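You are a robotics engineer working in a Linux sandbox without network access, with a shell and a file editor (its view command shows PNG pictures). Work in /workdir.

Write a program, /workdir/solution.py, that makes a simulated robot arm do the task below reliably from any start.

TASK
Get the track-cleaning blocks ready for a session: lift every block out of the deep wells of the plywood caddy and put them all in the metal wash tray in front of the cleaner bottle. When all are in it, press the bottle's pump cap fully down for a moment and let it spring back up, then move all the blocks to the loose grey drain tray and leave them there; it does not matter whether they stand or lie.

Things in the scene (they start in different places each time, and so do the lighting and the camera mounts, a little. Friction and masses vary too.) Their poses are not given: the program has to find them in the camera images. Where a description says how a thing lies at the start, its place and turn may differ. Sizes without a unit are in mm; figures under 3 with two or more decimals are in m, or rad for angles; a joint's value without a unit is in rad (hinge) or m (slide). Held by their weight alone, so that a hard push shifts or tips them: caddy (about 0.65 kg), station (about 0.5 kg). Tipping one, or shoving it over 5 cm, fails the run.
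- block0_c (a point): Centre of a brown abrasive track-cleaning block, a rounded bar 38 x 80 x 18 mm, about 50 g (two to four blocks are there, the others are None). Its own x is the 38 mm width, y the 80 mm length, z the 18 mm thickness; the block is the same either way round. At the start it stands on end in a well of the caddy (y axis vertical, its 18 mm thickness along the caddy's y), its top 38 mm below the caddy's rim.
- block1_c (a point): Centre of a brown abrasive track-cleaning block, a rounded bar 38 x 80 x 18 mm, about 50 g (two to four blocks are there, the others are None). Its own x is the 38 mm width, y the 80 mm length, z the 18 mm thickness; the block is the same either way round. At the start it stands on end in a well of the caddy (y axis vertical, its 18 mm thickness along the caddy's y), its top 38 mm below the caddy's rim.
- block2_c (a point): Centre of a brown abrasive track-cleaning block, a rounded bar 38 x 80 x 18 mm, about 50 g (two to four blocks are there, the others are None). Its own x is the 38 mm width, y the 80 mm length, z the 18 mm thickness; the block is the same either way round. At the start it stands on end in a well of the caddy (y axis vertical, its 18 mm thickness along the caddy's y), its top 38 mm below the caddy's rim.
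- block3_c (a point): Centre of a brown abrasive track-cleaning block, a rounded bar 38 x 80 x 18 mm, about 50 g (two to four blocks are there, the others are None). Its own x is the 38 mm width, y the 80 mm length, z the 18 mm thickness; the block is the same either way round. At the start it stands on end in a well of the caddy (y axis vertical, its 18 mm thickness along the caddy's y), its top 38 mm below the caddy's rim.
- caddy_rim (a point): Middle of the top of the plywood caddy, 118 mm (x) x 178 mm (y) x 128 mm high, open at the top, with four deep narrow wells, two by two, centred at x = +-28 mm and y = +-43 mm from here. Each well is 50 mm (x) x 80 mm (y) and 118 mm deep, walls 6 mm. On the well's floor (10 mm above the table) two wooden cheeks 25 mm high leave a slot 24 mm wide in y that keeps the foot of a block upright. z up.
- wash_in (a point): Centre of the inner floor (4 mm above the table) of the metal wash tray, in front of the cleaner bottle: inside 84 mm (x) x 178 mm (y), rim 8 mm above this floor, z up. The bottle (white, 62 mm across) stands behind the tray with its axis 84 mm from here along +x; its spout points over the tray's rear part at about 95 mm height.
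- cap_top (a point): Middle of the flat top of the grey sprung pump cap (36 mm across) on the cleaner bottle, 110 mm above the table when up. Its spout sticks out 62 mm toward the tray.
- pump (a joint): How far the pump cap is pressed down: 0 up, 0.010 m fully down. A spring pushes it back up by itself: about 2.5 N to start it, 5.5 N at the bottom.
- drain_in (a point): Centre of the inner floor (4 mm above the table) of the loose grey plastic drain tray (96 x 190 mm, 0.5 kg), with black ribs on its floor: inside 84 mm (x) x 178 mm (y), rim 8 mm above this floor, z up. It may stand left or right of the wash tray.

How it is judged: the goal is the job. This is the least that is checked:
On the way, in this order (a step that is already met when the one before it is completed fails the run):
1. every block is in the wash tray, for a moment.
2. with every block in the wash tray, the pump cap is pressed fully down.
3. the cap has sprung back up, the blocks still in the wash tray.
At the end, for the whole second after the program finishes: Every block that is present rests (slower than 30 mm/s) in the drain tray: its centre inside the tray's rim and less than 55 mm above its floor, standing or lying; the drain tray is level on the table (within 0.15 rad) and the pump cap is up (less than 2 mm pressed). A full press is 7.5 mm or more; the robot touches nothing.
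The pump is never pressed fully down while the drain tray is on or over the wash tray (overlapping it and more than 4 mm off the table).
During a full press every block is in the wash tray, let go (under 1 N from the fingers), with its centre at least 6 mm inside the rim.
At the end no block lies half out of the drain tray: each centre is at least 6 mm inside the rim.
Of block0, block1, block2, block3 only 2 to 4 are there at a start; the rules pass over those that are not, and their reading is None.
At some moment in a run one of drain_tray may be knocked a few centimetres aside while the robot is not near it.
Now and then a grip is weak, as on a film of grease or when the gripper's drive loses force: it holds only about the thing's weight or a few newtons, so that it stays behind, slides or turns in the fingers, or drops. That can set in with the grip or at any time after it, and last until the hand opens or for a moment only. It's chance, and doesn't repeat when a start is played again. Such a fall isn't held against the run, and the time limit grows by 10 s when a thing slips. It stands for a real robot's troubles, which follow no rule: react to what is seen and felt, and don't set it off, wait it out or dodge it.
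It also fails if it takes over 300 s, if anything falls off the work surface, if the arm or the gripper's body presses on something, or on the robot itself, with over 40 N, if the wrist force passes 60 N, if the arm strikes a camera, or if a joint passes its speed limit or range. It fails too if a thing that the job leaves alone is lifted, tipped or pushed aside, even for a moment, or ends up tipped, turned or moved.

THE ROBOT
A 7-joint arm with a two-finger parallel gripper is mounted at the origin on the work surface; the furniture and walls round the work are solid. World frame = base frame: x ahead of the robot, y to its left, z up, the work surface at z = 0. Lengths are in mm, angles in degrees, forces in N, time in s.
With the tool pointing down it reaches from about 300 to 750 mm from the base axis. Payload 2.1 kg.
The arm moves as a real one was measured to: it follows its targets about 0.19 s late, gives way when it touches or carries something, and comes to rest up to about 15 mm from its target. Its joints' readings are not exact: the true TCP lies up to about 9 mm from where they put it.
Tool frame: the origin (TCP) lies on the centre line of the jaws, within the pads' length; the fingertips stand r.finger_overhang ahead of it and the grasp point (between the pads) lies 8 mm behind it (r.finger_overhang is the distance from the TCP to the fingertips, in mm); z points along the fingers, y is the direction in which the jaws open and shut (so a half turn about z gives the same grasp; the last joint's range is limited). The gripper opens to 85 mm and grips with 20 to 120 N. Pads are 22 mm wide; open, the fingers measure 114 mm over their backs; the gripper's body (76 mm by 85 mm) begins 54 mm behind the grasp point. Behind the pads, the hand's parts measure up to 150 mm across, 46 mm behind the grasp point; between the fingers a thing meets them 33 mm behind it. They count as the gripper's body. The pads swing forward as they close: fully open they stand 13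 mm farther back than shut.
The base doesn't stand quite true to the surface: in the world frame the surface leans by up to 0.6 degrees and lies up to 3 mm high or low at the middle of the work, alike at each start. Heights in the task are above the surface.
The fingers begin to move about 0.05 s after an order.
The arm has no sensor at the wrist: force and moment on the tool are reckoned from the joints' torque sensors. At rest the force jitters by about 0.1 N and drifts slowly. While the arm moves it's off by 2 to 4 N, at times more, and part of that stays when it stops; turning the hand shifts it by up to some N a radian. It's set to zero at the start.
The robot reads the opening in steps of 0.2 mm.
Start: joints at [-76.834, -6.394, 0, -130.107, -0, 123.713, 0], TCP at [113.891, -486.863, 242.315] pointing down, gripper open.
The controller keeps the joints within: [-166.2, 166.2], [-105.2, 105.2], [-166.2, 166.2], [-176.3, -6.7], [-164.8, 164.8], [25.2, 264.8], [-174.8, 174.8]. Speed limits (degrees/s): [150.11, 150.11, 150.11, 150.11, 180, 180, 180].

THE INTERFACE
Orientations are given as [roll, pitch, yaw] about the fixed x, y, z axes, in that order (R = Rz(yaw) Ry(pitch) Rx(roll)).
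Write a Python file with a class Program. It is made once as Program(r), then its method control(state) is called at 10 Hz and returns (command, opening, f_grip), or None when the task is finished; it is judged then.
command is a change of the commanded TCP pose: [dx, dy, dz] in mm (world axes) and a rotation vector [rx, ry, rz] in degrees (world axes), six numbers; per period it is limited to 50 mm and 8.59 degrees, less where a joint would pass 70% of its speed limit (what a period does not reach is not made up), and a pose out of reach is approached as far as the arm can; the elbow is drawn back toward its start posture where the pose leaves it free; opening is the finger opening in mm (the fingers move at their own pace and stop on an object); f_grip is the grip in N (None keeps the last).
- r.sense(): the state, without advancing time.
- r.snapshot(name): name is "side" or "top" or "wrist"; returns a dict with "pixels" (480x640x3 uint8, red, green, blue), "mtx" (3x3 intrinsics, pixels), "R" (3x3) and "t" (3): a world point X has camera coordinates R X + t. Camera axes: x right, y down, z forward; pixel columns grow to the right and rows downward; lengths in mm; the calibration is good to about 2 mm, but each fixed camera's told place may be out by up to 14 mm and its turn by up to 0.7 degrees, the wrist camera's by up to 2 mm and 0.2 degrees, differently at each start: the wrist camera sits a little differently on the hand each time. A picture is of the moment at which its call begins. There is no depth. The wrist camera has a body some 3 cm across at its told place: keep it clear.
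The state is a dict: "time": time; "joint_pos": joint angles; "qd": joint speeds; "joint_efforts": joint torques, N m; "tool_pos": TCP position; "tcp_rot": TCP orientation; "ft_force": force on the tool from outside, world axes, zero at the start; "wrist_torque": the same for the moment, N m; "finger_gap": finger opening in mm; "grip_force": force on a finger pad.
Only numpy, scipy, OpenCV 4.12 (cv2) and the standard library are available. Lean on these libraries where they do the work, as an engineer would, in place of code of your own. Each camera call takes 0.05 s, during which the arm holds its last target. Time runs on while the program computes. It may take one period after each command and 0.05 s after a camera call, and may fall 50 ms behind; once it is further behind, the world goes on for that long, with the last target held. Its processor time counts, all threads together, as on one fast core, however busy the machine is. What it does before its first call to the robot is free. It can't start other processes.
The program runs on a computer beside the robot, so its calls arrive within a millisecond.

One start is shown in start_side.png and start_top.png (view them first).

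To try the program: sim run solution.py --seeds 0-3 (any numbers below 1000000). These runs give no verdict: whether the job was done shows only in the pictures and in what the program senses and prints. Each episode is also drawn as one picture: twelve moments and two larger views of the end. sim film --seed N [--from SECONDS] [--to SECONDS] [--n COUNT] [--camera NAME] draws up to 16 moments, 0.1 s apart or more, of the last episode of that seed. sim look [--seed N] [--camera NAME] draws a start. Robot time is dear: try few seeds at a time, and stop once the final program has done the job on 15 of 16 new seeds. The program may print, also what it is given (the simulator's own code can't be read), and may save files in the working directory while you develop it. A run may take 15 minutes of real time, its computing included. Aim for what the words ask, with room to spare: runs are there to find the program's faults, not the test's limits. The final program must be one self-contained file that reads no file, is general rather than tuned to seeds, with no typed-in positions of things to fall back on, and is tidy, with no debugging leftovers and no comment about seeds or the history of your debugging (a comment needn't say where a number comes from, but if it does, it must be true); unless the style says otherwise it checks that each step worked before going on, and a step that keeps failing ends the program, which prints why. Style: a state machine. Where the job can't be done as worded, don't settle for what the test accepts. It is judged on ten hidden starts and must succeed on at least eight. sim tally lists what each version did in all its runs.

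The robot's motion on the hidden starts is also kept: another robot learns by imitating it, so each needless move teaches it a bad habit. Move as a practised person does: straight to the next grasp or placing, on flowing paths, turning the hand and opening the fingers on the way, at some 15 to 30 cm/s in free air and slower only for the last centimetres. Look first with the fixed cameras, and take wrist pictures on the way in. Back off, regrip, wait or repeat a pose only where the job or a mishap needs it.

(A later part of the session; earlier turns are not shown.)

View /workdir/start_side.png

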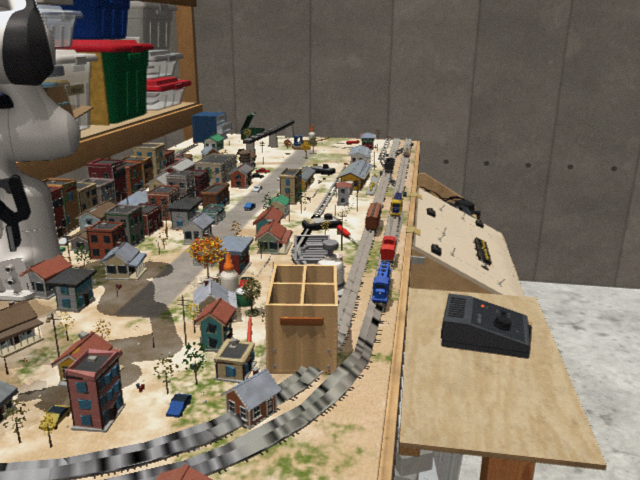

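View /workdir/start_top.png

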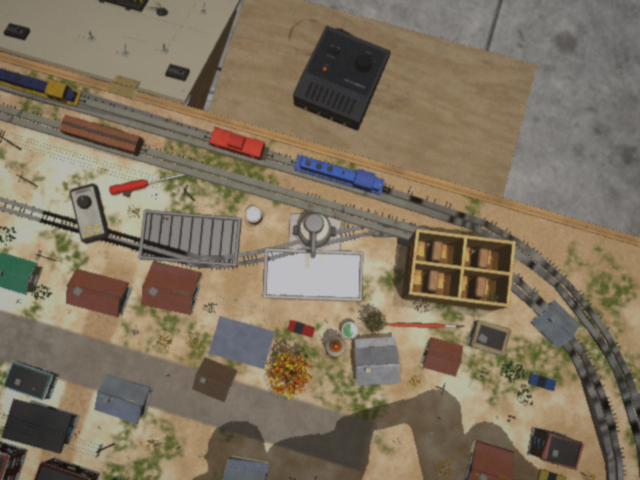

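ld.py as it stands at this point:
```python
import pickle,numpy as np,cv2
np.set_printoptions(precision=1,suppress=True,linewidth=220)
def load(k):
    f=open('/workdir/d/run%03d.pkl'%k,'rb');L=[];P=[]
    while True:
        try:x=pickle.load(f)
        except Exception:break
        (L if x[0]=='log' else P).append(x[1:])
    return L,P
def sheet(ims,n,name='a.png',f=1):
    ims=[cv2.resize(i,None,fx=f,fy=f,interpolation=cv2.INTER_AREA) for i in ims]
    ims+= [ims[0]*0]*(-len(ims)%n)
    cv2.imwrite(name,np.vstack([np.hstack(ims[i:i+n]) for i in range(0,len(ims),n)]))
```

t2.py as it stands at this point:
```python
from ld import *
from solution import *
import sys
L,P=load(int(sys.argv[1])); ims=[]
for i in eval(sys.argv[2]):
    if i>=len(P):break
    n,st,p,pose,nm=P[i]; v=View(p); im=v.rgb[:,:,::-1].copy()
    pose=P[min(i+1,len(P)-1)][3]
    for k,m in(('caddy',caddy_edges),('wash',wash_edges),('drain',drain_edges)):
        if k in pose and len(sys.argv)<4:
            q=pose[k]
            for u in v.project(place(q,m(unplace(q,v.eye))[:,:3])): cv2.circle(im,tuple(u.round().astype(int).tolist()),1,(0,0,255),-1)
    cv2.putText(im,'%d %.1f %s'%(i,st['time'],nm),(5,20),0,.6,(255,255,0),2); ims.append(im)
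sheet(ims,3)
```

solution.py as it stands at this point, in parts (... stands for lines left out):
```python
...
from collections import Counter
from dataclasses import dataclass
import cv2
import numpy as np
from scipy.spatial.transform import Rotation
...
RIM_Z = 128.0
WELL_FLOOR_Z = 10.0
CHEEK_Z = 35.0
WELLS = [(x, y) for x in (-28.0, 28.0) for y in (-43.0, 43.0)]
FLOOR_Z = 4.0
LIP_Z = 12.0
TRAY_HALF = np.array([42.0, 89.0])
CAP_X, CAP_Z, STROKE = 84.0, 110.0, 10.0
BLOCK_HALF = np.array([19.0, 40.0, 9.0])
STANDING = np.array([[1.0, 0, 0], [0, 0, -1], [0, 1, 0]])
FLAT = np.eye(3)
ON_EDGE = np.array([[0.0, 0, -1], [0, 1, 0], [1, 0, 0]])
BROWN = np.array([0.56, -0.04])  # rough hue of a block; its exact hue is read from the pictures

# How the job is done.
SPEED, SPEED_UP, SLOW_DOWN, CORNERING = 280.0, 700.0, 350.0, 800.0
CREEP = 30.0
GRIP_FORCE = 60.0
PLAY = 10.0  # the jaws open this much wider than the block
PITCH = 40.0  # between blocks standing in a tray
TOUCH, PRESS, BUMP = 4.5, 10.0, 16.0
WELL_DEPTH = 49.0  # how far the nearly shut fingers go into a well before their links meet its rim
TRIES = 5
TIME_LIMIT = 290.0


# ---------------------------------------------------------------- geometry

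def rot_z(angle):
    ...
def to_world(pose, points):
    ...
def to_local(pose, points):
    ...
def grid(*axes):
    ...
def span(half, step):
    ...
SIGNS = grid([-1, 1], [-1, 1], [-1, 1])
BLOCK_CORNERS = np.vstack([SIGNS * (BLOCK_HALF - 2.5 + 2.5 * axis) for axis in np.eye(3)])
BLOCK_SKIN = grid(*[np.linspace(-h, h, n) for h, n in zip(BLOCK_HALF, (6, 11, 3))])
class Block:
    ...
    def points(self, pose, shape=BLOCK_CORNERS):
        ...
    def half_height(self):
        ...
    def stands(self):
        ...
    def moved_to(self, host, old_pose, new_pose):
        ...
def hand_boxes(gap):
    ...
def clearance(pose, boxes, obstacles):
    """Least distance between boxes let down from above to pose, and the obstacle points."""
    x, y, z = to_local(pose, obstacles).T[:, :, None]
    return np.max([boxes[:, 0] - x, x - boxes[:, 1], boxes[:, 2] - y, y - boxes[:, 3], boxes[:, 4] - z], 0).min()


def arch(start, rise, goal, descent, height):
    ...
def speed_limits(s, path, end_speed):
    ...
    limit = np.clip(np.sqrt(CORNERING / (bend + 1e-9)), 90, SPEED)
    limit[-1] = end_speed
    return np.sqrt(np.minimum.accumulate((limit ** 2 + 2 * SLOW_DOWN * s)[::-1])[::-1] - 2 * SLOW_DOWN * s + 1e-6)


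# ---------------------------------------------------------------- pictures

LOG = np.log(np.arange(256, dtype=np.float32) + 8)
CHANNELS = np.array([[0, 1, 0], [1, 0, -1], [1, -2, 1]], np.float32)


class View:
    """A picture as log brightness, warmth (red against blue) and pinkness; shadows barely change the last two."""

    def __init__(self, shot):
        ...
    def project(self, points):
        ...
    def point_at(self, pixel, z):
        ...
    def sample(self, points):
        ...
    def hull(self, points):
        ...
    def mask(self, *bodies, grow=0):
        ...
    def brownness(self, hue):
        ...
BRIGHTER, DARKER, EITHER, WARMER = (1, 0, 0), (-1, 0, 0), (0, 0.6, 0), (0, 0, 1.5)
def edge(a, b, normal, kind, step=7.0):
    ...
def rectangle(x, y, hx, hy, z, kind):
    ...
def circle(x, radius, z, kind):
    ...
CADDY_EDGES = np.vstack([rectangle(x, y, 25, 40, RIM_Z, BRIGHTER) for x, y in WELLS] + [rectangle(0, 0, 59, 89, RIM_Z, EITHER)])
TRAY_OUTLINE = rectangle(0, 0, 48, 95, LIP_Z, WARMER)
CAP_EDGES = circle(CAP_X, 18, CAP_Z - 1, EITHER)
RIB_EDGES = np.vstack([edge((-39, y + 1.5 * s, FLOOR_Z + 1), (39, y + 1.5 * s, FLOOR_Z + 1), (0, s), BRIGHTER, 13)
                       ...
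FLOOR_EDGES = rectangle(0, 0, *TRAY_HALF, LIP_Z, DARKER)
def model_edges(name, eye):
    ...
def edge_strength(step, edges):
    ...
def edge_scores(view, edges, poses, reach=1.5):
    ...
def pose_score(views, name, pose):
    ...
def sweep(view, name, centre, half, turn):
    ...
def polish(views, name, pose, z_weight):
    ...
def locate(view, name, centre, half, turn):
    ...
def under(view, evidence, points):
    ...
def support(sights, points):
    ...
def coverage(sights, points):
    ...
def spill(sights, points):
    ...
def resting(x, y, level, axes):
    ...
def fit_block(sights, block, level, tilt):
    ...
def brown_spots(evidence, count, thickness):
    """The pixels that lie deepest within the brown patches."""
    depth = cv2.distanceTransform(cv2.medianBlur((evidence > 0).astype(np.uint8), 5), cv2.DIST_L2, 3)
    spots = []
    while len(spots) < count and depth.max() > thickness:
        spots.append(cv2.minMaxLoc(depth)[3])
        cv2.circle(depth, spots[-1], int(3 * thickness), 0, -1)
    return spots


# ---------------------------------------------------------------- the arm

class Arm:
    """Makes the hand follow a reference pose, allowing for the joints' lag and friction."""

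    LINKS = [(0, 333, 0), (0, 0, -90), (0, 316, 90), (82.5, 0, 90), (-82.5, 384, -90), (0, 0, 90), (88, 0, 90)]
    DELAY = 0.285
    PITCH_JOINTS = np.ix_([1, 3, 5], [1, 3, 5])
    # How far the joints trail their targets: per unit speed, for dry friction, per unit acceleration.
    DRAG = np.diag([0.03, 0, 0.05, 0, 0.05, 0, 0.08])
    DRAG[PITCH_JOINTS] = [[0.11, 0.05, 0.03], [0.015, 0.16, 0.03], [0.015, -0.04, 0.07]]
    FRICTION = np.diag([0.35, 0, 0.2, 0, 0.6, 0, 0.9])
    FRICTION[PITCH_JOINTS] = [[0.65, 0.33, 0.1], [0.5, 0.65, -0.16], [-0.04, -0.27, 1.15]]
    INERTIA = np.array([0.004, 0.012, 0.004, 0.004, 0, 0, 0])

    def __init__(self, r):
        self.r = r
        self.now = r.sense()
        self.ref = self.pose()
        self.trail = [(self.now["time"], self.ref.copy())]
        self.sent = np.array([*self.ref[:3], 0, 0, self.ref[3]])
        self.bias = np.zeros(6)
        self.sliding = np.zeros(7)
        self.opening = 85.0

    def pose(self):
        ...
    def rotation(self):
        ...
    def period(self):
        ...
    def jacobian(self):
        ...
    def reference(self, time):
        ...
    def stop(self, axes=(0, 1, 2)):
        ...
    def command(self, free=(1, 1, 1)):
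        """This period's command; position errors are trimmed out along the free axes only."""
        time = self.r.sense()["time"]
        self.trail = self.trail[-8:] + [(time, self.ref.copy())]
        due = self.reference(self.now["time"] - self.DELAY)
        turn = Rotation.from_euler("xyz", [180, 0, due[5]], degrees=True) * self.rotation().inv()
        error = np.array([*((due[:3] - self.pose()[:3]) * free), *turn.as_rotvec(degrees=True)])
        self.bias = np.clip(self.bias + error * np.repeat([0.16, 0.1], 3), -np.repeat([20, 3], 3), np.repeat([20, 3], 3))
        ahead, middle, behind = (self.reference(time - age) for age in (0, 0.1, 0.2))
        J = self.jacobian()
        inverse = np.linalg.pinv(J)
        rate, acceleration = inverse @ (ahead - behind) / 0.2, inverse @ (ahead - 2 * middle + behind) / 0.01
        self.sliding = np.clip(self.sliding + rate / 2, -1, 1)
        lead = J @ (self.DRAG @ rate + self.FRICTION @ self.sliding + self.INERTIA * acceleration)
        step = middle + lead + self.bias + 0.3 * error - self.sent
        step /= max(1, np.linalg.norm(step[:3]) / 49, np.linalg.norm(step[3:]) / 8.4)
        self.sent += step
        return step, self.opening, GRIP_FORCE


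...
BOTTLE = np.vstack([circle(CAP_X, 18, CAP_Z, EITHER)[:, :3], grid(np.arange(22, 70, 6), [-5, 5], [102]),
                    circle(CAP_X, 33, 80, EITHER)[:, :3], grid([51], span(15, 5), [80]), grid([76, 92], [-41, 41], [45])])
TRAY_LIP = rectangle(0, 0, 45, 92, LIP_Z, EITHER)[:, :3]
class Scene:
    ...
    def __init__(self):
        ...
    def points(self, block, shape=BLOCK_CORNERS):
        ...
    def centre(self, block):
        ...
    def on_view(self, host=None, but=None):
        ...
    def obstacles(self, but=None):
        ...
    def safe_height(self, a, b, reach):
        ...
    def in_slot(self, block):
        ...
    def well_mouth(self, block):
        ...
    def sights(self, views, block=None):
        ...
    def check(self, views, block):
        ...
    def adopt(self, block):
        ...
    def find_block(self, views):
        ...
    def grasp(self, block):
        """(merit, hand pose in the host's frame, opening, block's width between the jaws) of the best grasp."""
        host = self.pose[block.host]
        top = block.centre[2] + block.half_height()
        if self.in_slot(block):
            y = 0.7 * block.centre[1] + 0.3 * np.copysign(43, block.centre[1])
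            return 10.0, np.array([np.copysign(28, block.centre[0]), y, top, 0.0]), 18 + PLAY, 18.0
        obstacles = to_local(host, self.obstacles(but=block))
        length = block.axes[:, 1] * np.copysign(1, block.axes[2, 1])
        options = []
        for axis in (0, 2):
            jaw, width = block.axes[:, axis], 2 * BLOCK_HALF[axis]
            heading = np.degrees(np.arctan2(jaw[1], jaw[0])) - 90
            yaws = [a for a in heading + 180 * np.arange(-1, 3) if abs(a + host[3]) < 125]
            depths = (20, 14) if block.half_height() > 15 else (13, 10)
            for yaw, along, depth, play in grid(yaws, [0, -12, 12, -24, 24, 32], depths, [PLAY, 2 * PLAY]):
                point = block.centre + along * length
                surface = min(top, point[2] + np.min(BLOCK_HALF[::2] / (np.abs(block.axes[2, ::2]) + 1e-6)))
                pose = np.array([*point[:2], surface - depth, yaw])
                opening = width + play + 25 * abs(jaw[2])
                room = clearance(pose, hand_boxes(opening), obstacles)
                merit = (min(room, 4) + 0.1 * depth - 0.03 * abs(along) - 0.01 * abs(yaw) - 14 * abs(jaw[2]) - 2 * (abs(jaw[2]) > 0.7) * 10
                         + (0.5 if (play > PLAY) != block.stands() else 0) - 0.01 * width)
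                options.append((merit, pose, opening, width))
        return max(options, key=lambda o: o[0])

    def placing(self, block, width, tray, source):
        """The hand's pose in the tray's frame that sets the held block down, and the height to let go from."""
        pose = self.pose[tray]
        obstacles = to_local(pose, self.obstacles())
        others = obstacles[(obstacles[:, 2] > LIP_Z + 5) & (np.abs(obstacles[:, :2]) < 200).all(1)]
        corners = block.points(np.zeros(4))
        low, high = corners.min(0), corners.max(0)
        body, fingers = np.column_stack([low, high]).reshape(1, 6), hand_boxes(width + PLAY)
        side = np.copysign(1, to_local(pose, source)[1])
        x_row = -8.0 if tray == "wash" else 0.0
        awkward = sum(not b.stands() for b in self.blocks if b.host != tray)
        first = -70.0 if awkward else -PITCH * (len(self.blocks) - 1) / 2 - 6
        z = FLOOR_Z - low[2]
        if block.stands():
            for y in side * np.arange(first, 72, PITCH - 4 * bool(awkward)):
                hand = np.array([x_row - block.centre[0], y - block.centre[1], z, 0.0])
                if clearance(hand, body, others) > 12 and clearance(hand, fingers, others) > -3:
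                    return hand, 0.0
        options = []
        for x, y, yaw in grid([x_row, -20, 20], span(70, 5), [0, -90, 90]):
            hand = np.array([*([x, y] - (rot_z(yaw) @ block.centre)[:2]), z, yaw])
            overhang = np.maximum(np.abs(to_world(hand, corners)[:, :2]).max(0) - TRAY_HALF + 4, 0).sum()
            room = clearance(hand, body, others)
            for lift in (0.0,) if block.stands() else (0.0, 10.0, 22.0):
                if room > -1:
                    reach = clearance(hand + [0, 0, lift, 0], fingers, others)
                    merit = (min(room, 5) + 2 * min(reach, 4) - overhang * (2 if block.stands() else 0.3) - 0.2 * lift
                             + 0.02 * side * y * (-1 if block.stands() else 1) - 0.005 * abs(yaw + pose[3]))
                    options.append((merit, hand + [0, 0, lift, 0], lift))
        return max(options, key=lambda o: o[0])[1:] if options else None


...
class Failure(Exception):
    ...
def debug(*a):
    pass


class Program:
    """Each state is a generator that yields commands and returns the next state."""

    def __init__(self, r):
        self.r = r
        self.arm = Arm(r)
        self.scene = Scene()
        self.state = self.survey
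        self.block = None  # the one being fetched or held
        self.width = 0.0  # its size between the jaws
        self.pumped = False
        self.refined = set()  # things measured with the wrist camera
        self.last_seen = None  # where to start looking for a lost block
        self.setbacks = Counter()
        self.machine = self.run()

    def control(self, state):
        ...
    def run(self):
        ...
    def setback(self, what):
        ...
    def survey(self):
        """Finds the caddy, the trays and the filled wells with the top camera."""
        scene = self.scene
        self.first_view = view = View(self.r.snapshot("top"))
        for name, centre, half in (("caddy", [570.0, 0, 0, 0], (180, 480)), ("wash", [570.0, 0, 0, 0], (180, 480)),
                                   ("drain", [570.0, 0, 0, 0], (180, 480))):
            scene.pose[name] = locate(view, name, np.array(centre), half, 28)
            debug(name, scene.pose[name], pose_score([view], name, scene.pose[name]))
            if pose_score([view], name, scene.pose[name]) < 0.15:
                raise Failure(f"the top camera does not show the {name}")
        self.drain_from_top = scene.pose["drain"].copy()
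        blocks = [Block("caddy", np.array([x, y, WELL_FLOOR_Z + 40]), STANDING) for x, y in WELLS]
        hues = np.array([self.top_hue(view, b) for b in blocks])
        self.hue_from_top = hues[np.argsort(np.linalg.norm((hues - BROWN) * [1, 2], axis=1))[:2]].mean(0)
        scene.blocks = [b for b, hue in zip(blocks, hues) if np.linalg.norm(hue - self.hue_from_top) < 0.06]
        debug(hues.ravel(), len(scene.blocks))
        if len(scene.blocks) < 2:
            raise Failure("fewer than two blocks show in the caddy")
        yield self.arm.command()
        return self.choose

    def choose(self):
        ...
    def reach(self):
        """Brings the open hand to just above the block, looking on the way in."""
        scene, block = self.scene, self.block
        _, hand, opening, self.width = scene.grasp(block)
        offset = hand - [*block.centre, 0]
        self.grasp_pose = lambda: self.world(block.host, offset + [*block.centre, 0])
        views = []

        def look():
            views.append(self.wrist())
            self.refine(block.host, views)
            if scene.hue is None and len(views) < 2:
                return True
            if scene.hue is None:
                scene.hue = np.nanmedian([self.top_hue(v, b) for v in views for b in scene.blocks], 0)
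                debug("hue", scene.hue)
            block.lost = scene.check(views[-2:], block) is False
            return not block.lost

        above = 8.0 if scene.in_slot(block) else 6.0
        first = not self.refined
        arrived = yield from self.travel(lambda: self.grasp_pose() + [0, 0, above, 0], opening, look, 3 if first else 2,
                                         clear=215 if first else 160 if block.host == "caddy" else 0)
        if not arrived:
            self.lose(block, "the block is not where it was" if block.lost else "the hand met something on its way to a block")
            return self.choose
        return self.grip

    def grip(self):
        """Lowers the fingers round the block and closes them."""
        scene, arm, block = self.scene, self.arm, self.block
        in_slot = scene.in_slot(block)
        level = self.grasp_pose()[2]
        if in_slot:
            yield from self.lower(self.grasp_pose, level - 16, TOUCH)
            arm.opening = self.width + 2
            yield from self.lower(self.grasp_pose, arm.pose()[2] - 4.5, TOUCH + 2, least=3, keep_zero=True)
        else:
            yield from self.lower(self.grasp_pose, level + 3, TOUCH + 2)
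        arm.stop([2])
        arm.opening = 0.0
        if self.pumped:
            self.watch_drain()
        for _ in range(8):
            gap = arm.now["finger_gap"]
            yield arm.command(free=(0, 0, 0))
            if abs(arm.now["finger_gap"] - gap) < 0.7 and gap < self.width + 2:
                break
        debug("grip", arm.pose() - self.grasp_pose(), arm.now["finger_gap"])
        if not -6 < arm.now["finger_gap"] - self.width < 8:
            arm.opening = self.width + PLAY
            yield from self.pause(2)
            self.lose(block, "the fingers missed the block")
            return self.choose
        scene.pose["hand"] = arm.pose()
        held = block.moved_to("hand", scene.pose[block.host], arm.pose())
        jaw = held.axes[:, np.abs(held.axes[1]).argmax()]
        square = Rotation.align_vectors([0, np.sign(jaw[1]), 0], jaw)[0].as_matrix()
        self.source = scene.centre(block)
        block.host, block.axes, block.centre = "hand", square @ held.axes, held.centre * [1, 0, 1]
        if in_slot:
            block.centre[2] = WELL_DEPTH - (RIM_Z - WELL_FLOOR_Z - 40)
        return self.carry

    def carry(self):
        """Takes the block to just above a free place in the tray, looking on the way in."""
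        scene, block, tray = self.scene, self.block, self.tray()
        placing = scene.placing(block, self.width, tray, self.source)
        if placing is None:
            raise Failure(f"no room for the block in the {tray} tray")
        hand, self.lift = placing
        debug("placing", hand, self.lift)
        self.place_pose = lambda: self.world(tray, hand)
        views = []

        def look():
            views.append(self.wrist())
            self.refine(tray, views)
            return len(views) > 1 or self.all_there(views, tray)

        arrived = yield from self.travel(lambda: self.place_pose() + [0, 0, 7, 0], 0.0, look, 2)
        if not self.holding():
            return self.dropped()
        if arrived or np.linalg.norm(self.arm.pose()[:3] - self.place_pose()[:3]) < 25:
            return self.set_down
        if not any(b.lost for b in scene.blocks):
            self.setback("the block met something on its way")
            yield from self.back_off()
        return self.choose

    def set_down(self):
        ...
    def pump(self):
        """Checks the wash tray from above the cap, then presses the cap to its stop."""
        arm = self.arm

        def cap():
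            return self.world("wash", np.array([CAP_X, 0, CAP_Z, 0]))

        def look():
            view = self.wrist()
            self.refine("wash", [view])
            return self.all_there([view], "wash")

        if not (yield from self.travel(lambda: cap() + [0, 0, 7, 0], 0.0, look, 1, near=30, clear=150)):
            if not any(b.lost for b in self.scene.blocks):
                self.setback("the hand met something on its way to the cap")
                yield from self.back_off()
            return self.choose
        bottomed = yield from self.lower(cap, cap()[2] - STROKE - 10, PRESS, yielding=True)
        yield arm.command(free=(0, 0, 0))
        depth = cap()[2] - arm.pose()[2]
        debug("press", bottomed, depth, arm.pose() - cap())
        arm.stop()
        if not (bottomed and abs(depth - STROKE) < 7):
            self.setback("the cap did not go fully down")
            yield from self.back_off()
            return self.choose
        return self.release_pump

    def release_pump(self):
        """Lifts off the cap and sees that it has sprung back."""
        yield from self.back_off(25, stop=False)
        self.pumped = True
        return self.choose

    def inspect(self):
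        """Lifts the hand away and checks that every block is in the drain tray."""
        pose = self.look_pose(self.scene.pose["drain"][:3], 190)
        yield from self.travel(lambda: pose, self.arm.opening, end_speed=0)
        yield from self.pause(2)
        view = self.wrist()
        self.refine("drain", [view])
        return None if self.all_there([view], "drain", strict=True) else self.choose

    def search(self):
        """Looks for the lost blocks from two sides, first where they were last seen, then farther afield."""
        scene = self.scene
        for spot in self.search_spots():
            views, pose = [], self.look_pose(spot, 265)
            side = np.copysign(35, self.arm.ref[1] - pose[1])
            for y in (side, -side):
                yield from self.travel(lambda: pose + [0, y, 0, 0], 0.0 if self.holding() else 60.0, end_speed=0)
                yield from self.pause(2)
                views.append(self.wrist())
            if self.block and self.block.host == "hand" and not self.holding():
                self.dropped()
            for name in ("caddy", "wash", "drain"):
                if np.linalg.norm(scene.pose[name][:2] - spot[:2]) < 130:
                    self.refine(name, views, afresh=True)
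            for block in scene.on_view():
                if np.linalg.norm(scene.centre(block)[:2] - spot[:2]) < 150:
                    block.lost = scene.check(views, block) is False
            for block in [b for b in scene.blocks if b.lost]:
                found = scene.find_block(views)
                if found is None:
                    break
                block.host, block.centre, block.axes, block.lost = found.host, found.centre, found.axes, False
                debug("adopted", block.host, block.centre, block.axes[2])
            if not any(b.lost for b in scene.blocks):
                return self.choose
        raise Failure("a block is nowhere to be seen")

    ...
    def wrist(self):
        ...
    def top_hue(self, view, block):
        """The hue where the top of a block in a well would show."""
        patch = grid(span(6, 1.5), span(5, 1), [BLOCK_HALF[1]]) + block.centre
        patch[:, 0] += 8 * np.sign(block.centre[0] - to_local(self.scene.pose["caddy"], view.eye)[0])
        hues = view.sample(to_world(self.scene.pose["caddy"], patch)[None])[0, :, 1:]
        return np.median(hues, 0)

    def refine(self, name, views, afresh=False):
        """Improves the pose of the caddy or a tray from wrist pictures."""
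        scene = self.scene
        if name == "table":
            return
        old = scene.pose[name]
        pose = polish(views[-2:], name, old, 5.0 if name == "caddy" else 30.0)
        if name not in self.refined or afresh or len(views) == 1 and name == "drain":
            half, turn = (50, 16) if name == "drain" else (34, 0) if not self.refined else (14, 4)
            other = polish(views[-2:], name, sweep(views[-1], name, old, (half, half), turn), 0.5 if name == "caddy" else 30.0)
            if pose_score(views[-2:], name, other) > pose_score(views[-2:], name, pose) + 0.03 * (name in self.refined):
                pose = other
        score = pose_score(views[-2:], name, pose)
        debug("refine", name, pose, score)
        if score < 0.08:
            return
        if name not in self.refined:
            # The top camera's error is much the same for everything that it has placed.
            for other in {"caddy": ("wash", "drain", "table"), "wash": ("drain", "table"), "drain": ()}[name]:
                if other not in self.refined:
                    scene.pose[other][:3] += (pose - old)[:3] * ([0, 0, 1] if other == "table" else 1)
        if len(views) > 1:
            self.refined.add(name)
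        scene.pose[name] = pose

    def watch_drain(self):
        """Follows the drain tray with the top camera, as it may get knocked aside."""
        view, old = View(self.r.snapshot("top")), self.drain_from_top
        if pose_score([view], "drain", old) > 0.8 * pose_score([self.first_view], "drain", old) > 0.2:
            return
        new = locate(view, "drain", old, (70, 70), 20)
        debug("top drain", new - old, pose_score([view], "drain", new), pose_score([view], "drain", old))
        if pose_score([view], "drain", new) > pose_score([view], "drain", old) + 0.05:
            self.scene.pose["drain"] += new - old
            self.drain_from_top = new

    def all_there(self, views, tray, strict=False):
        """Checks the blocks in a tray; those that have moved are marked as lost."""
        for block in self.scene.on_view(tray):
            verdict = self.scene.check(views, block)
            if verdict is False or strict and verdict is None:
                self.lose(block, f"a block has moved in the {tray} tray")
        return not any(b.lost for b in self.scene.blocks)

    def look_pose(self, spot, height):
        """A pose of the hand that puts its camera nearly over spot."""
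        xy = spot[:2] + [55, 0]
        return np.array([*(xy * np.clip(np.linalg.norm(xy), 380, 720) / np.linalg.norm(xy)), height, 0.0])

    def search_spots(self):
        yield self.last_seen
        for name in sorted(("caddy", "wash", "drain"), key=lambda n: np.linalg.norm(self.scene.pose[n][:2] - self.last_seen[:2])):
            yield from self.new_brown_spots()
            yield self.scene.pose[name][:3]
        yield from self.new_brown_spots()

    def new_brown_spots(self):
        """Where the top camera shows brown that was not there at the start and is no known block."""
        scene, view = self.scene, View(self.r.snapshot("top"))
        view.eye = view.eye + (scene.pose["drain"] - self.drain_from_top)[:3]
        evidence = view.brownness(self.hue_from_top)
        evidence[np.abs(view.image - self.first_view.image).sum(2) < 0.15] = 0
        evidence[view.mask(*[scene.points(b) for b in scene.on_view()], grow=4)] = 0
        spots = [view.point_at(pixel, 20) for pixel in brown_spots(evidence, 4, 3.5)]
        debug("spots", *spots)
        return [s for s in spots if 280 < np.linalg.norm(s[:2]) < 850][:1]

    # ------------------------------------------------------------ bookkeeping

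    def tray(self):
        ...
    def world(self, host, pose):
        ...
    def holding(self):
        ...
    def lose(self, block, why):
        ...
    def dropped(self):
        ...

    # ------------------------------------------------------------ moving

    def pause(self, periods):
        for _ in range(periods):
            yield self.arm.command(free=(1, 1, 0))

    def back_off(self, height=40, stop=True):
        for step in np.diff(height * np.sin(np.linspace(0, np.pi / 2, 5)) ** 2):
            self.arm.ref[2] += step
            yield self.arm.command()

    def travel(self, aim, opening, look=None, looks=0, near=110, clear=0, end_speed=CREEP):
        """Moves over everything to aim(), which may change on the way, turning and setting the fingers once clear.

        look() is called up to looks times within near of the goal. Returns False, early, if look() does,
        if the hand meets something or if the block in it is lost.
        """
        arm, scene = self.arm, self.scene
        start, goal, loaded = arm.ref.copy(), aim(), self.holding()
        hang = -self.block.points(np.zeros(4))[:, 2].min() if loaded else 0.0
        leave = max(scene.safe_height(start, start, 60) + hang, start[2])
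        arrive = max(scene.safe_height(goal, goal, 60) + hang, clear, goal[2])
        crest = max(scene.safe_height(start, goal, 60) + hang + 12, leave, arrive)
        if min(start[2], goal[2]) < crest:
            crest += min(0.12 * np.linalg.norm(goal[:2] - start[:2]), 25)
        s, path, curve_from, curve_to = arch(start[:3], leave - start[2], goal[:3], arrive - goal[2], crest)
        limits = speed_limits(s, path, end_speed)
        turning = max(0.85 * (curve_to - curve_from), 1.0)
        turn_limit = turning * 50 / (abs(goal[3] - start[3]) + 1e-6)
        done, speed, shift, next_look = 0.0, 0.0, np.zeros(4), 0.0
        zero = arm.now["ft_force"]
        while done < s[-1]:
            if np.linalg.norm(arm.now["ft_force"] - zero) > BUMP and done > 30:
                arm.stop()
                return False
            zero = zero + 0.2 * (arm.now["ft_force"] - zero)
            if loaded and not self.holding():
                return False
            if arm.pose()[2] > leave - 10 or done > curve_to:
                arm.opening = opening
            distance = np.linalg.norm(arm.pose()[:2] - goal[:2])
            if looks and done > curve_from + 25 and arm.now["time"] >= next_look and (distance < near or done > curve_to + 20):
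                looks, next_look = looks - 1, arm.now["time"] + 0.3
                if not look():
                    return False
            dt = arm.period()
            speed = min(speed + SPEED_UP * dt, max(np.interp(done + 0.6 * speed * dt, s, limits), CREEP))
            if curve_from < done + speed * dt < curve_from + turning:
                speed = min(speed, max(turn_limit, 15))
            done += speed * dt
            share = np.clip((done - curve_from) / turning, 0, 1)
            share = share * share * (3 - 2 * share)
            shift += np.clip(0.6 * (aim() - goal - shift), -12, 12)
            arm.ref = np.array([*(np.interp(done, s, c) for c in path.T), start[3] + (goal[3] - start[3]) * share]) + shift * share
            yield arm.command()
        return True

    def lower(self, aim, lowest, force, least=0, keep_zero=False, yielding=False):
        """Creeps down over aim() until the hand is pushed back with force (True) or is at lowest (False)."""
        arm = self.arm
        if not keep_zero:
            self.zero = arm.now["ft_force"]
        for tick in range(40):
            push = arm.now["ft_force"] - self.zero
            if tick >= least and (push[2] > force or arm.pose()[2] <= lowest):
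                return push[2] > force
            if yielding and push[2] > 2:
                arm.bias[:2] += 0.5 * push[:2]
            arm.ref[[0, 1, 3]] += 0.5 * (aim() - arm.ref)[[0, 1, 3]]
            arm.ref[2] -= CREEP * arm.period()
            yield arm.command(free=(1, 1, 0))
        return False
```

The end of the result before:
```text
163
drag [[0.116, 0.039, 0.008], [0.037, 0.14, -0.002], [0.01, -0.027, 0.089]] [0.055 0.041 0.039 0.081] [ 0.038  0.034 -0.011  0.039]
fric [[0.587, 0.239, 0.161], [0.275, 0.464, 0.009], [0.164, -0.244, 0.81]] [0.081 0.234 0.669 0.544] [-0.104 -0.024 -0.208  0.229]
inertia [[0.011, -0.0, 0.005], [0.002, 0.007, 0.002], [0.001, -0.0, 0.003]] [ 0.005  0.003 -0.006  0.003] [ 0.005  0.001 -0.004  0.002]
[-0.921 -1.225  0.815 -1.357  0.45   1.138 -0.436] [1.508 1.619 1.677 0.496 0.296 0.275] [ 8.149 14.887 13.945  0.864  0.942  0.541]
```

```bash
cd /workdir; cat > t2.py <<'E'
from ld import *
from solution import *
import sys
L,P=load(int(sys.argv[1])); ims=[]
if len(sys.argv)<3:
    print([(i,round(p[1]['time'],1),p[0][0],p[4]) for i,p in enumerate(P)]); sys.exit()
for i in eval(sys.argv[2]):
    if i>=len(P) or i<-len(P):break
    i%=len(P)
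    n,st,p,_,nm,_,_=P[i]; v=View(p); im=p['pixels'][:,:,::-1].copy()
    _,_,_,pose,_,bl,hue=P[min(i+1,len(P)-1)]
    if len(sys.argv)>3 and hue is not None and n=='wrist':
        ims.append(cv2.cvtColor((v.brownness(hue)*127+128).astype(np.uint8),8))
    for k in ('caddy','wash','drain'):
        if k in pose and n=='wrist':
            q=pose[k]
            for u in v.project(to_world(q,model_edges(k,to_local(q,v.eye))[:,:3])): cv2.circle(im,tuple(np.clip(u,-9999,9999).round().astype(int).tolist()),1,(0,0,255),-1)
    for h,c,a,lost in bl:
        if h!='hand' and n=='wrist': cv2.polylines(im,[v.hull(Block(h,c,a).points(pose[h])).round().astype(np.int32)],True,(255,0,255) if lost else (0,255,0),1)
    cv2.putText(im,'%d %.1f %s'%(i,st['time'],nm),(5,20),0,.6,(255,255,0),2); ims.append(im)
sheet(ims,3 if len(sys.argv)<4 else 4,f=1 if len(sys.argv)<4 else .75)
E
python3 t2.py 2; python3 t2.py 2 "[1,2,3,18,19,20]" e
```

View /workdir/a.png

```text
[(0, 0.0, 't', 'survey'), (1, 2.0, 'w', 'reach'), (2, 2.4, 'w', 'reach'), (3, 2.7, 'w', 'reach'), (4, 6.2, 'w', 'carry'), (5, 6.6, 'w', 'carry'), (6, 9.2, 'w', 'reach'), (7, 9.6, 'w', 'reach'), (8, 12.8, 'w', 'carry'), (9, 13.1, 'w', 'carry'), (10, 15.6, 'w', 'reach'), (11, 15.9, 'w', 'reach'), (12, 19.6, 'w', 'carry'), (13, 20.0, 'w', 'carry'), (14, 22.9, 'w', 'reach'), (15, 23.2, 'w', 'reach'), (16, 26.9, 'w', 'carry'), (17, 27.2, 'w', 'carry'), (18, 29.4, 'w', 'pump'), (19, 32.0, 'w', 'reach'), (20, 32.4, 'w', 'reach'), (21, 33.2, 't', 'grip'), (22, 33.5, 't', 'carry')]
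```

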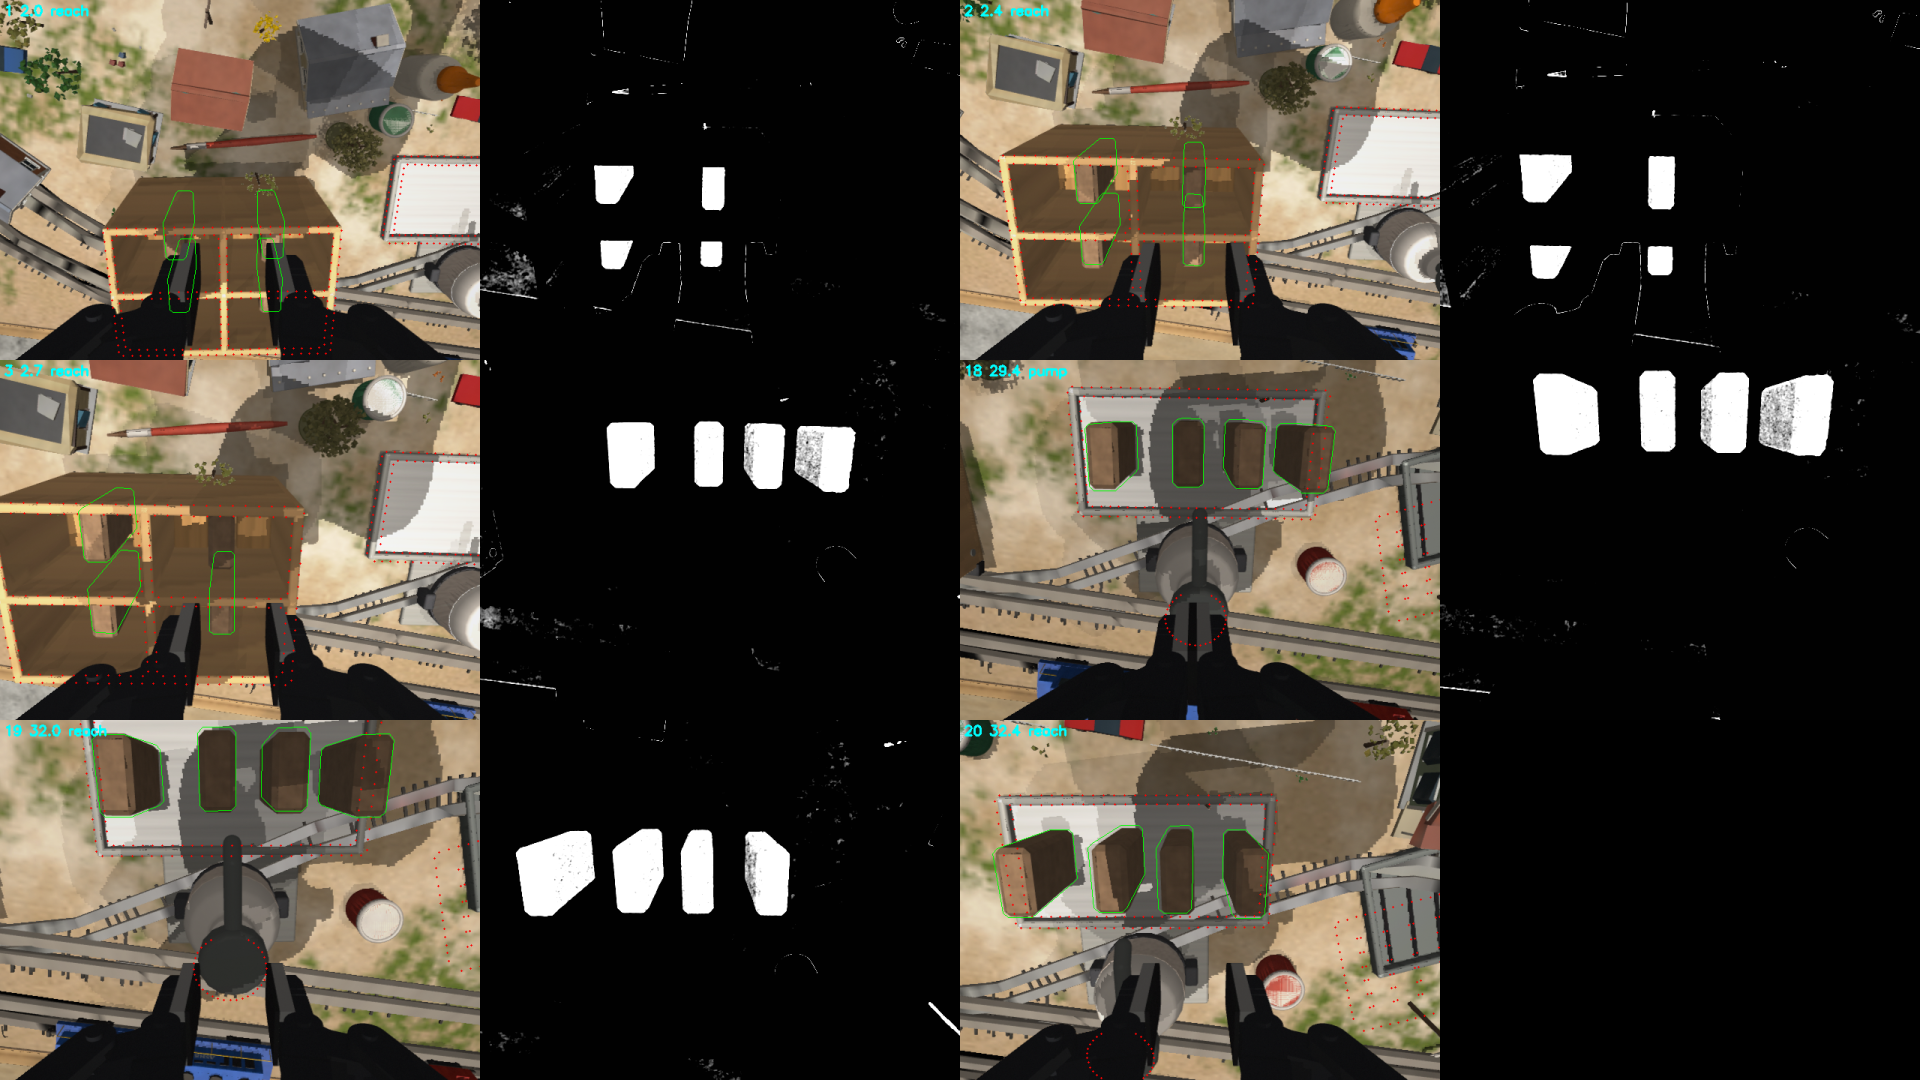

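```bash
cd /workdir; cat > ed.py <<'E'
def edit(pairs,f='/workdir/solution.py'):
    s=open(f).read()
    for a,b in pairs:
        if isinstance(a,tuple):
            i=s.index(a[0]);j=s.index(a[1],i);s=s[:i]+b+s[j:]
        else:
            assert s.count(a)==1,(s.count(a),a);s=s.replace(a,b)
    open(f,'w').write(s)
E
python3 - <<'E'
from ed import edit
edit([
("boxes[:, 4] - z], 0).min()","boxes[:, 4] - z], 0).min(initial=np.inf)"),
("dtype=np.float32) + 8)","dtype=np.float32) + 4)"),
("np.array([0.56, -0.04])","np.array([0.6, -0.04])"),
("WELL_DEPTH = 49.0  # how far the nearly shut fingers go into a well before their links meet its rim\n",""),
('''        if in_slot:
            block.centre[2] = WELL_DEPTH - (RIM_Z - WELL_FLOOR_Z - 40)
''',""),
(("    PITCH_JOINTS =","    def __init__(self, r):\n        self.r = r\n        self.now"),'''    # How far the joints trail their targets: per unit speed, for dry friction, per unit acceleration.
    DRAG = coupled([[0.116, 0.039, 0.008], [0.037, 0.14, 0], [0.01, -0.027, 0.089]],
                   [[0.055, 0.038, 0, 0], [0.034, 0.041, 0, 0], [-0.011, 0, 0.039, 0], [0.039, 0, 0, 0.081]])
    FRICTION = coupled([[0.59, 0.24, 0.16], [0.28, 0.46, 0], [0.16, -0.24, 0.81]],
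                       [[0.08, -0.1, 0, 0], [0, 0.23, 0, 0], [-0.2, 0, 0.67, 0], [0.23, 0, 0, 0.54]])
    INERTIA = coupled([[0.011, 0, 0.005], [0.002, 0.007, 0.002], [0.001, 0, 0.003]],
                      [[0.005, 0.005, 0, 0], [0.001, 0.003, 0, 0], [-0.004, 0, 0, 0], [0.002, 0, 0, 0.003]])

'''),
("class Arm:",'''def coupled(even, odd):
    """A 7 x 7 matrix from its parts for joints 2, 4, 6 and for joints 1, 3, 5, 7."""
    matrix = np.zeros((7, 7))
    matrix[1::2, 1::2], matrix[::2, ::2] = even, odd
    return matrix


class Arm:'''),
("self.INERTIA * acc","self.INERTIA @ acc"),
("0.7 * block.centre[1] + 0.3 * np","0.5 * block.centre[1] + 0.5 * np"),
("least=3, keep_zero=True)","least=3, keep_zero=True, yielding=True)"),
("if clearance(hand, body, others) > 12 and clearance(hand, fingers, others) > -3:","if clearance(hand, body, others) > 5 and clearance(hand, fingers, others) > 1:"),
(('''        for name, centre, half in (("caddy"''',"        blocks = [Block"),'''        for name in ("caddy", "wash", "drain"):
            self.from_top[name] = pose = locate(view, name, *WITHIN_REACH)
            scene.pose[name] = pose.copy()
            debug(name, pose, pose_score([view], name, pose))
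            if pose_score([view], name, pose) < 0.2:
                raise Failure(f"the top camera does not show the {name}")
'''),
("TRIES = 5\n","WITHIN_REACH = np.array([570.0, 0, 0, 0]), (180, 480), 28  # middle pose, half spans, half turn\nTRIES = 5\n"),
("        debug(hues.ravel()","        self.unconfirmed = blocks\n        debug(hues.ravel()"),
("        self.refined = set()  # things measured with the wrist camera\n",'''        self.cap_seen_up = False
        self.from_top = {}  # poses as the top camera gave them
        self.top_error = np.zeros(4)  # what the wrist camera adds to those
        self.refined = set()  # things measured with the wrist camera
        self.unconfirmed = []  # a block for each well that the wrist camera has not yet looked into
'''),
(("            if scene.hue is None and len(views) < 2:","        above = 8.0"),'''            if self.pumped and not self.cap_seen_up and not self.check_cap(views[-1]):
                return False
            if block.host == "caddy" and not self.count_wells(views):
                return False
            block.lost = scene.hue is not None and scene.check(views[-2:], block) is False
            return not block.lost

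'''),
(('''        if not arrived:
            self.lose(block, "the block is not where''',"    def grip"),'''        if arrived:
            return self.grip
        if block.lost or self.bumped:
            self.lose(block, "the hand met something on its way to a block" if self.bumped else "a block is not where it was")
        return self.choose

'''),
("        if not any(b.lost for b in scene.blocks):\n            self.setback(\"the block met","        if self.bumped:\n            self.setback(\"the block met"),
("            if not any(b.lost for b in self.scene.blocks):\n                self.setback(\"the hand met","            if self.bumped:\n                self.setback(\"the hand met"),
("if arrived or np.linalg.norm(","if arrived or self.bumped and np.linalg.norm("),
("        zero = arm.now[\"ft_force\"]\n        while","        zero, self.bumped = arm.now[\"ft_force\"], False\n        while"),
("                arm.stop()\n                return False","                self.bumped = True\n                arm.stop()\n                return False"),
(("        if not (bottomed and abs","    def inspect"),'''        self.pumped = bottomed and abs(depth - STROKE) < 7
        if not self.pumped:
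            self.setback("the cap did not go fully down")
            yield from self.back_off()
        return self.choose

'''),
("back_off(self, height=40, stop=True)","back_off(self, height=40)"),
(("    def refine(self","    def all_there"),'''    def refine(self, name, views, afresh=False):
        """Improves the pose of the caddy or a tray from wrist pictures."""
        scene, new = self.scene, name not in self.refined
        if name == "table":
            return
        old = self.from_top[name] + self.top_error * bool(self.refined) if new else scene.pose[name]
        z_weight = 30.0 if name != "caddy" else 0.5 if new else 5.0
        poses = [polish(views[-2:], name, scene.pose[name], z_weight)]
        if new or afresh or name == "drain" and len(views) == 1:
            half, turn = (50, 16) if name == "drain" else (14, 4) if self.refined else (36, 0)
            poses.append(polish(views[-2:], name, sweep(views[-1], name, old, (half, half), turn), z_weight))
        scores = [pose_score(views[-2:], name, pose) for pose in poses]
        pose = poses[-1] if scores[-1] > scores[0] + (0 if new else 0.03) else poses[0]
        debug("refine", name, pose, *scores)
        if max(scores) < 0.08:
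            return
        scene.pose[name] = pose
        if new and name != "drain":
            # The top camera's error is much the same for everything that it has placed.
            self.top_error = (pose - self.from_top[name]) * [1, 1, 1, 0]
            scene.pose["table"][2] = pose[2]
            for other in self.from_top.keys() - self.refined - {name}:
                scene.pose[other] = self.from_top[other] + self.top_error
        if len(views) > 1:
            self.refined.add(name)

    def count_wells(self, views):
        """Corrects the top camera's count of the blocks; False if the one being fetched is not there."""
        scene = self.scene
        if scene.hue is None and len(views) > 1:
            hues = np.array([self.top_hue(views[-1], b) for b in scene.blocks])
            hues = hues[np.isfinite(hues).all(1)]
            scene.hue = np.median(hues, 0) if len(hues) else None
            debug("hue", scene.hue)
        if scene.hue is None:
            return True
        for block in list(self.unconfirmed):
            there = scene.check(views[-1:], block)
            if there is not None:
                self.unconfirmed.remove(block)
                if there != (block in scene.blocks):
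                    debug("RECOUNT", there, block.centre)
                    (scene.blocks.append if there else scene.blocks.remove)(block)
        return self.block in scene.blocks

    def check_cap(self, view):
        """False, and the cap is to be pressed again, if the picture shows that it has stayed down."""
        drops = np.arange(-3.0, STROKE + 4)
        scores = edge_scores(view, CAP_EDGES, self.scene.pose["wash"] - np.outer(drops, [0, 0, 1, 0]), 0.8)
        debug("cap", scores)
        self.pumped = self.cap_seen_up = scores[drops > STROKE - 3].max() < 1.5 * scores[drops < STROKE / 2].max() + 0.01
        if not self.pumped:
            self.setback("the cap has not sprung back")
        return self.pumped

    def watch_drain(self):
        """Follows the drain tray with the top camera, as it may get knocked aside."""
        view, old = View(self.r.snapshot("top")), self.from_top["drain"]
        new = locate(view, "drain", old, (70, 70), 20)
        debug("top drain", new - old, pose_score([view], "drain", new), pose_score([view], "drain", old))
        if pose_score([view], "drain", new) > max(pose_score([view], "drain", old) + 0.08, 0.2):
            self.from_top["drain"], self.scene.pose["drain"] = new, new + self.top_error

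'''),
('''(scene.pose["drain"] - self.drain_from_top)[:3]''',"self.top_error[:3]"),
("        self.source = scene.centre(block)\n","        self.source, self.unconfirmed = scene.centre(block), [b for b in self.unconfirmed if b is not block]\n"),
])
E
python3 mk.py; sim run dev.py --seeds 7
```

```text
seed 7: ran (58.61 s, 0.06 s of it while the program computed)
  peaks (forces smoothed over 0.04 s; joint_speed as a share of its limit): {'wrist_N': 12.11, 'joint_speed': 0.31}
  printed:
    record 3
      0.0 state survey
      0.1 caddy [ 580.8  -313.23   -0.     -4.34] 0.59
      0.1 wash [571.23 -39.36  -0.    -5.18] 0.47
      0.1 drain [662.02 207.08  -0.    11.56] 0.57
      0.1 [ 0.62 -0.03  0.62 -0.03  0.62 -0.03  0.62 -0.03] 4
      0.2 state choose
      0.2 state reach
      2.1 refine caddy [ 575.33 -322.79    0.44   -4.11] 0.03 0.13
      2.4 refine caddy [ 575.37 -323.12    1.44   -4.15] 0.21 0.21
      2.4 hue [ 0.51 -0.04]
      2.4 check caddy [-28. -43.  50.] [ 0. -1.  0.] 0.55 0.93 0.00
      2.4 check caddy [-28.  43.  50.] [ 4. -1.  0.] 0.65 0.96 0.00
      2.4 check caddy [ 28. -43.  50.] [0. 0. 0.] 0.14 1.00 0.00
      2.4 check caddy [28. 43. 50.] [ 0. -2.  0.] 0.16 1.00 0.00
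      2.4 check caddy [-26.   42.2  50. ] [2. 0. 0.] 0.31 0.96 0.00
      2.8 refine caddy [ 575.57 -322.85    1.6    -4.18] 0.32
      2.8 check caddy [-25.   42.2  50. ] [0. 0. 0.] 0.66 0.95 0.00
      3.3 state grip
      4.4 grip [ 0.23 -2.23 -6.82  0.28] 15.73
      4.4 state carry
      4.4 placing [-7.62 66.   77.18  0.  ] 0.00
      6.2 refine wash [569.94 -50.14   1.32  -4.96] 0.46 0.43
      6.6 refine wash [570.91 -49.56   1.23  -5.29] 0.45 0.45
      7.3 state set_down
      7.9 set [ 1.03  0.14 -1.38  0.19] True
      8.1 state choose
      8.1 state reach
      9.4 refine caddy [ 577.14 -322.2     1.83   -4.61] 0.20
      9.4 check caddy [28.  41.4 50. ] [0. 0. 0.] 0.39 0.98 0.00
      9.8 refine caddy [ 576.43 -322.46    2.     -4.73] 0.26
      9.8 check caddy [28.  41.4 50. ] [0. 0. 0.] 0.44 0.96 0.00
      10.4 state grip
      11.6 grip [ 2.01  0.25 -8.01  0.15] 15.73
      11.6 state carry
      11.6 placing [-6.01 26.   75.99  0.  ] 0.00
      13.3 refine wash [569.73 -50.69   1.2   -5.46] 0.40
      13.3 check wash [-7.86 65.06 44.  ] [4. 1. 0.] 1.02 0.90 0.00
      13.7 refine wash [570.36 -50.45   1.15  -5.26] 0.41
      14.4 state set_down
      14.9 set [ 0.43  0.16 -0.71  0.07] True
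      15.1 state choose
      15.1 state reach
      16.6 refine caddy [ 575.71 -322.03    2.02   -4.03] 0.20
      16.6 check caddy [-28.  -43.8  50. ] [0. 0. 0.] 0.52 0.96 0.00
      17.0 refine caddy [ 575.13 -321.87    1.74   -3.48] 0.18
      17.0 check caddy [-28.  -43.8  50. ] [-2.  0.  0.] 0.50 0.96 0.00
      17.6 state grip
      18.7 grip [ 2.04  0.05 -7.01 -0.22] 15.73
      18.7 state carry
      18.7 placing [ -5.97 -14.    76.99   0.  ] 0.00
      20.5 refine wash [568.47 -51.12   1.1   -5.47] 0.41
      20.5 check wash [-5.86 65.86 44.  ] [ 2. -1.  0.] 0.80 0.92 0.00
      20.5 check wash [-8.27 25.27 44.  ] [ 2. -4.  0.] 0.86 0.88 0.00
      20.9 refine wash [568.98 -50.45   1.01  -5.42] 0.38
      21.7 state set_down
      22.4 set [ 0.94 -0.83 -4.19  0.09] True
      22.6 state choose
      22.6 state reach
      24.0 refine caddy [ 575.66 -322.89    1.8    -4.08] 0.32
      24.0 check caddy [ 28. -43.  50.] [ 4. -1.  0.] 0.48 0.97 0.00
      24.4 refine caddy [ 575.09 -323.09    1.64   -4.08] 0.31
      24.4 check caddy [ 30.  -43.8  50. ] [2. 0. 0.] 0.52 0.95 0.00
      25.0 state grip
      26.1 grip [ 1.59 -0.27 -6.88  0.04] 15.73
      26.1 state carry
      26.1 placing [ -6.4  -54.    77.12   0.  ] 0.00
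      27.8 refine wash [567.82 -51.94   0.94  -5.63] 0.47
      27.8 check wash [ -8.13 -14.83  44.  ] [-2. -3.  0.] 0.80 0.88 0.00
      27.8 check wash [-4.86 65.06 44.  ] [2. 4. 0.] 0.35 0.90 0.00
      27.8 check wash [-7.27 22.07 44.  ] [0. 0. 0.] 0.57 0.82 0.00
      28.2 refine wash [568.26 -51.97   0.86  -5.63] 0.40
      29.0 state set_down
      29.4 set [-0.47  0.3  -0.95  0.11] True
      29.6 state choose
      29.6 state pump
      30.6 refine wash [570.4  -49.38   0.78  -5.57] 0.46
      30.6 check wash [ -9.13 -17.23  44.  ] [ 0. -1.  0.] 1.01 0.89 0.00
      30.6 check wash [-3.86 68.26 44.  ] [ 0. -2.  0.] 1.02 0.92 0.00
      30.6 check wash [ -8.24 -54.39  44.  ] [ 0. -4.  0.] 1.02 0.87 0.00
      30.6 check wash [-7.27 22.07 44.  ] [ 0. -1.  0.] 1.02 0.92 0.00
      32.2 press True 12.41 [  0.02   0.77 -12.41   0.06]
      32.2 state choose
      32.2 state reach
      32.7 refine wash [569.98 -48.7    0.75  -5.43] 0.20
      32.7 cap [0.01 0.02 0.03 0.03 0.03 0.04 0.04 0.07 0.07 0.08 0.08 0.1  0.1  0.09 0.09 0.08 0.09]
      32.7 check wash [-3.86 66.66 44.  ] [0. 0. 0.] 1.02 0.91 0.00
      33.0 refine wash [570.92 -48.88   0.63  -5.43] 0.31
      33.0 check wash [-3.86 66.66 44.  ] [0. 1. 0.] 1.02 0.89 0.00
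      33.5 state grip
      33.8 top drain [-44.77  13.83  -0.    -0.74] 0.52 0.01
      34.1 grip [-4.13  0.46 -3.2  -0.18] 16.77
      34.1 state carry
      34.1 placing [-4.16 66.   60.8   0.  ] 0.00
      35.6 refine drain [619.88 212.05   1.12  11.37] 0.32 0.32
      36.0 refine drain [621.78 213.39   0.85  10.89] 0.38 0.37
      36.7 state set_down
      37.3 set [ 0.98 -0.48 -2.25  0.38] True
      37.5 state choose
      37.5 state reach
      38.9 refine wash [572.82 -47.39   0.64  -5.16] 0.30
      38.9 check wash [-7.27 21.27 44.  ] [0. 0. 0.] 0.89 0.91 0.00
      39.3 refine wash [571.98 -47.85   0.62  -5.56] 0.32
      39.3 check wash [-7.27 21.27 44.  ] [2. 0. 0.] 0.86 0.90 0.00
      39.7 state grip
      39.9 top drain [-0.07  0.09 -0.   -0.04] 0.49 0.49
      40.2 grip [-0.43  0.51 -2.83 -0.1 ] 16.35
      40.2 state carry
      40.2 placing [-0.48 26.   67.17  0.  ] 0.00
      41.9 refine drain [619.79 210.46   0.78  11.35] 0.31 0.31
      41.9 check drain [ 0.65 64.17 44.  ] [2. 2. 0.] 1.02 0.83 0.00
      42.2 refine drain [621.22 211.87   0.56  11.18] 0.33
      42.9 state set_down
      43.4 set [ 0.37 -0.23 -2.    0.2 ] True
      43.6 state choose
      43.6 state reach
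      45.0 refine wash [572.24 -48.21   0.62  -5.14] 0.44
      45.0 check wash [ -9.13 -18.03  44.  ] [ 0. -2.  0.] 0.77 0.93 0.00
      45.3 refine wash [571.72 -48.36   0.56  -5.03] 0.39
      45.3 check wash [ -9.13 -19.63  44.  ] [0. 1. 0.] 0.85 0.89 0.00
      45.8 state grip
      46.1 top drain [-0.22  0.01 -0.   -0.02] 0.47 0.47
      46.4 grip [ 0.19  0.84 -2.66 -0.23] 16.35
      46.4 state carry
      46.4 placing [  0.11 -14.    67.34   0.  ] 0.00
      48.0 refine drain [618.71 210.35   0.5   11.26] 0.32 0.32
      48.0 check drain [ 1.65 65.77 44.  ] [ 2. -2.  0.] 0.88 0.85 0.00
      48.0 check drain [ 0.2  24.73 44.  ] [ 0. -1.  0.] 0.89 0.82 0.00
      48.4 refine drain [619.95 210.9    0.36  11.41] 0.32
      49.1 state set_down
      49.6 set [ 0.28 -0.07 -1.87  0.12] True
      49.8 state choose
      49.8 state reach
      51.1 refine wash [571.38 -48.69   0.55  -5.2 ] 0.47
      51.1 check wash [ -8.24 -57.59  44.  ] [0. 0. 0.] 1.02 0.90 0.00
      51.5 refine wash [571.14 -48.56   0.42  -5.15] 0.40
      51.5 check wash [ -8.24 -57.59  44.  ] [0. 0. 0.] 0.96 0.90 0.00
      51.9 state grip
      52.1 top drain [-0.29  0.15 -0.   -0.03] 0.45 0.45
      52.4 grip [-0.08  0.61 -1.99 -0.14] 16.77
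      52.4 state carry
      52.4 placing [ -0.14 -60.    62.01   0.  ] 0.00
      54.0 refine drain [617.47 210.11   0.31  11.3 ] 0.30 0.30
      54.0 check drain [  0.15 -15.19  44.  ] [-2. -1.  0.] 0.88 0.83 0.01
      54.0 check drain [ 2.65 64.17 44.  ] [2. 0. 0.] 0.10 0.84 0.00
      54.0 check drain [ 0.2  23.93 44.  ] [ 0. -1.  0.] 0.67 0.82 0.00
      54.3 refine drain [618.8  210.59   0.2   10.71] 0.25
      55.0 state set_down
      55.5 set [ 0.35 -0.   -1.95  0.29] True
      55.7 state choose
      55.7 state inspect
      57.3 refine drain [622.06 210.96   0.11  11.02] 0.41 0.32
      57.3 check drain [ -0.85 -15.99  44.  ] [-2.  1.  0.] 1.03 0.82 0.00
      57.3 check drain [ 2.65 64.17 44.  ] [0. 1. 0.] 1.03 0.88 0.00
      57.3 check drain [  0.07 -61.04  44.  ] [-2. -2.  0.] 1.03 0.86 0.00
      57.3 check drain [ 0.2  23.13 44.  ] [0. 0. 0.] 1.04 0.89 0.00
    Done: all 4 blocks are washed and in the drain tray.
seed 7 drawn, picture: /workdir/pics/film_14_7.png
1 run
```

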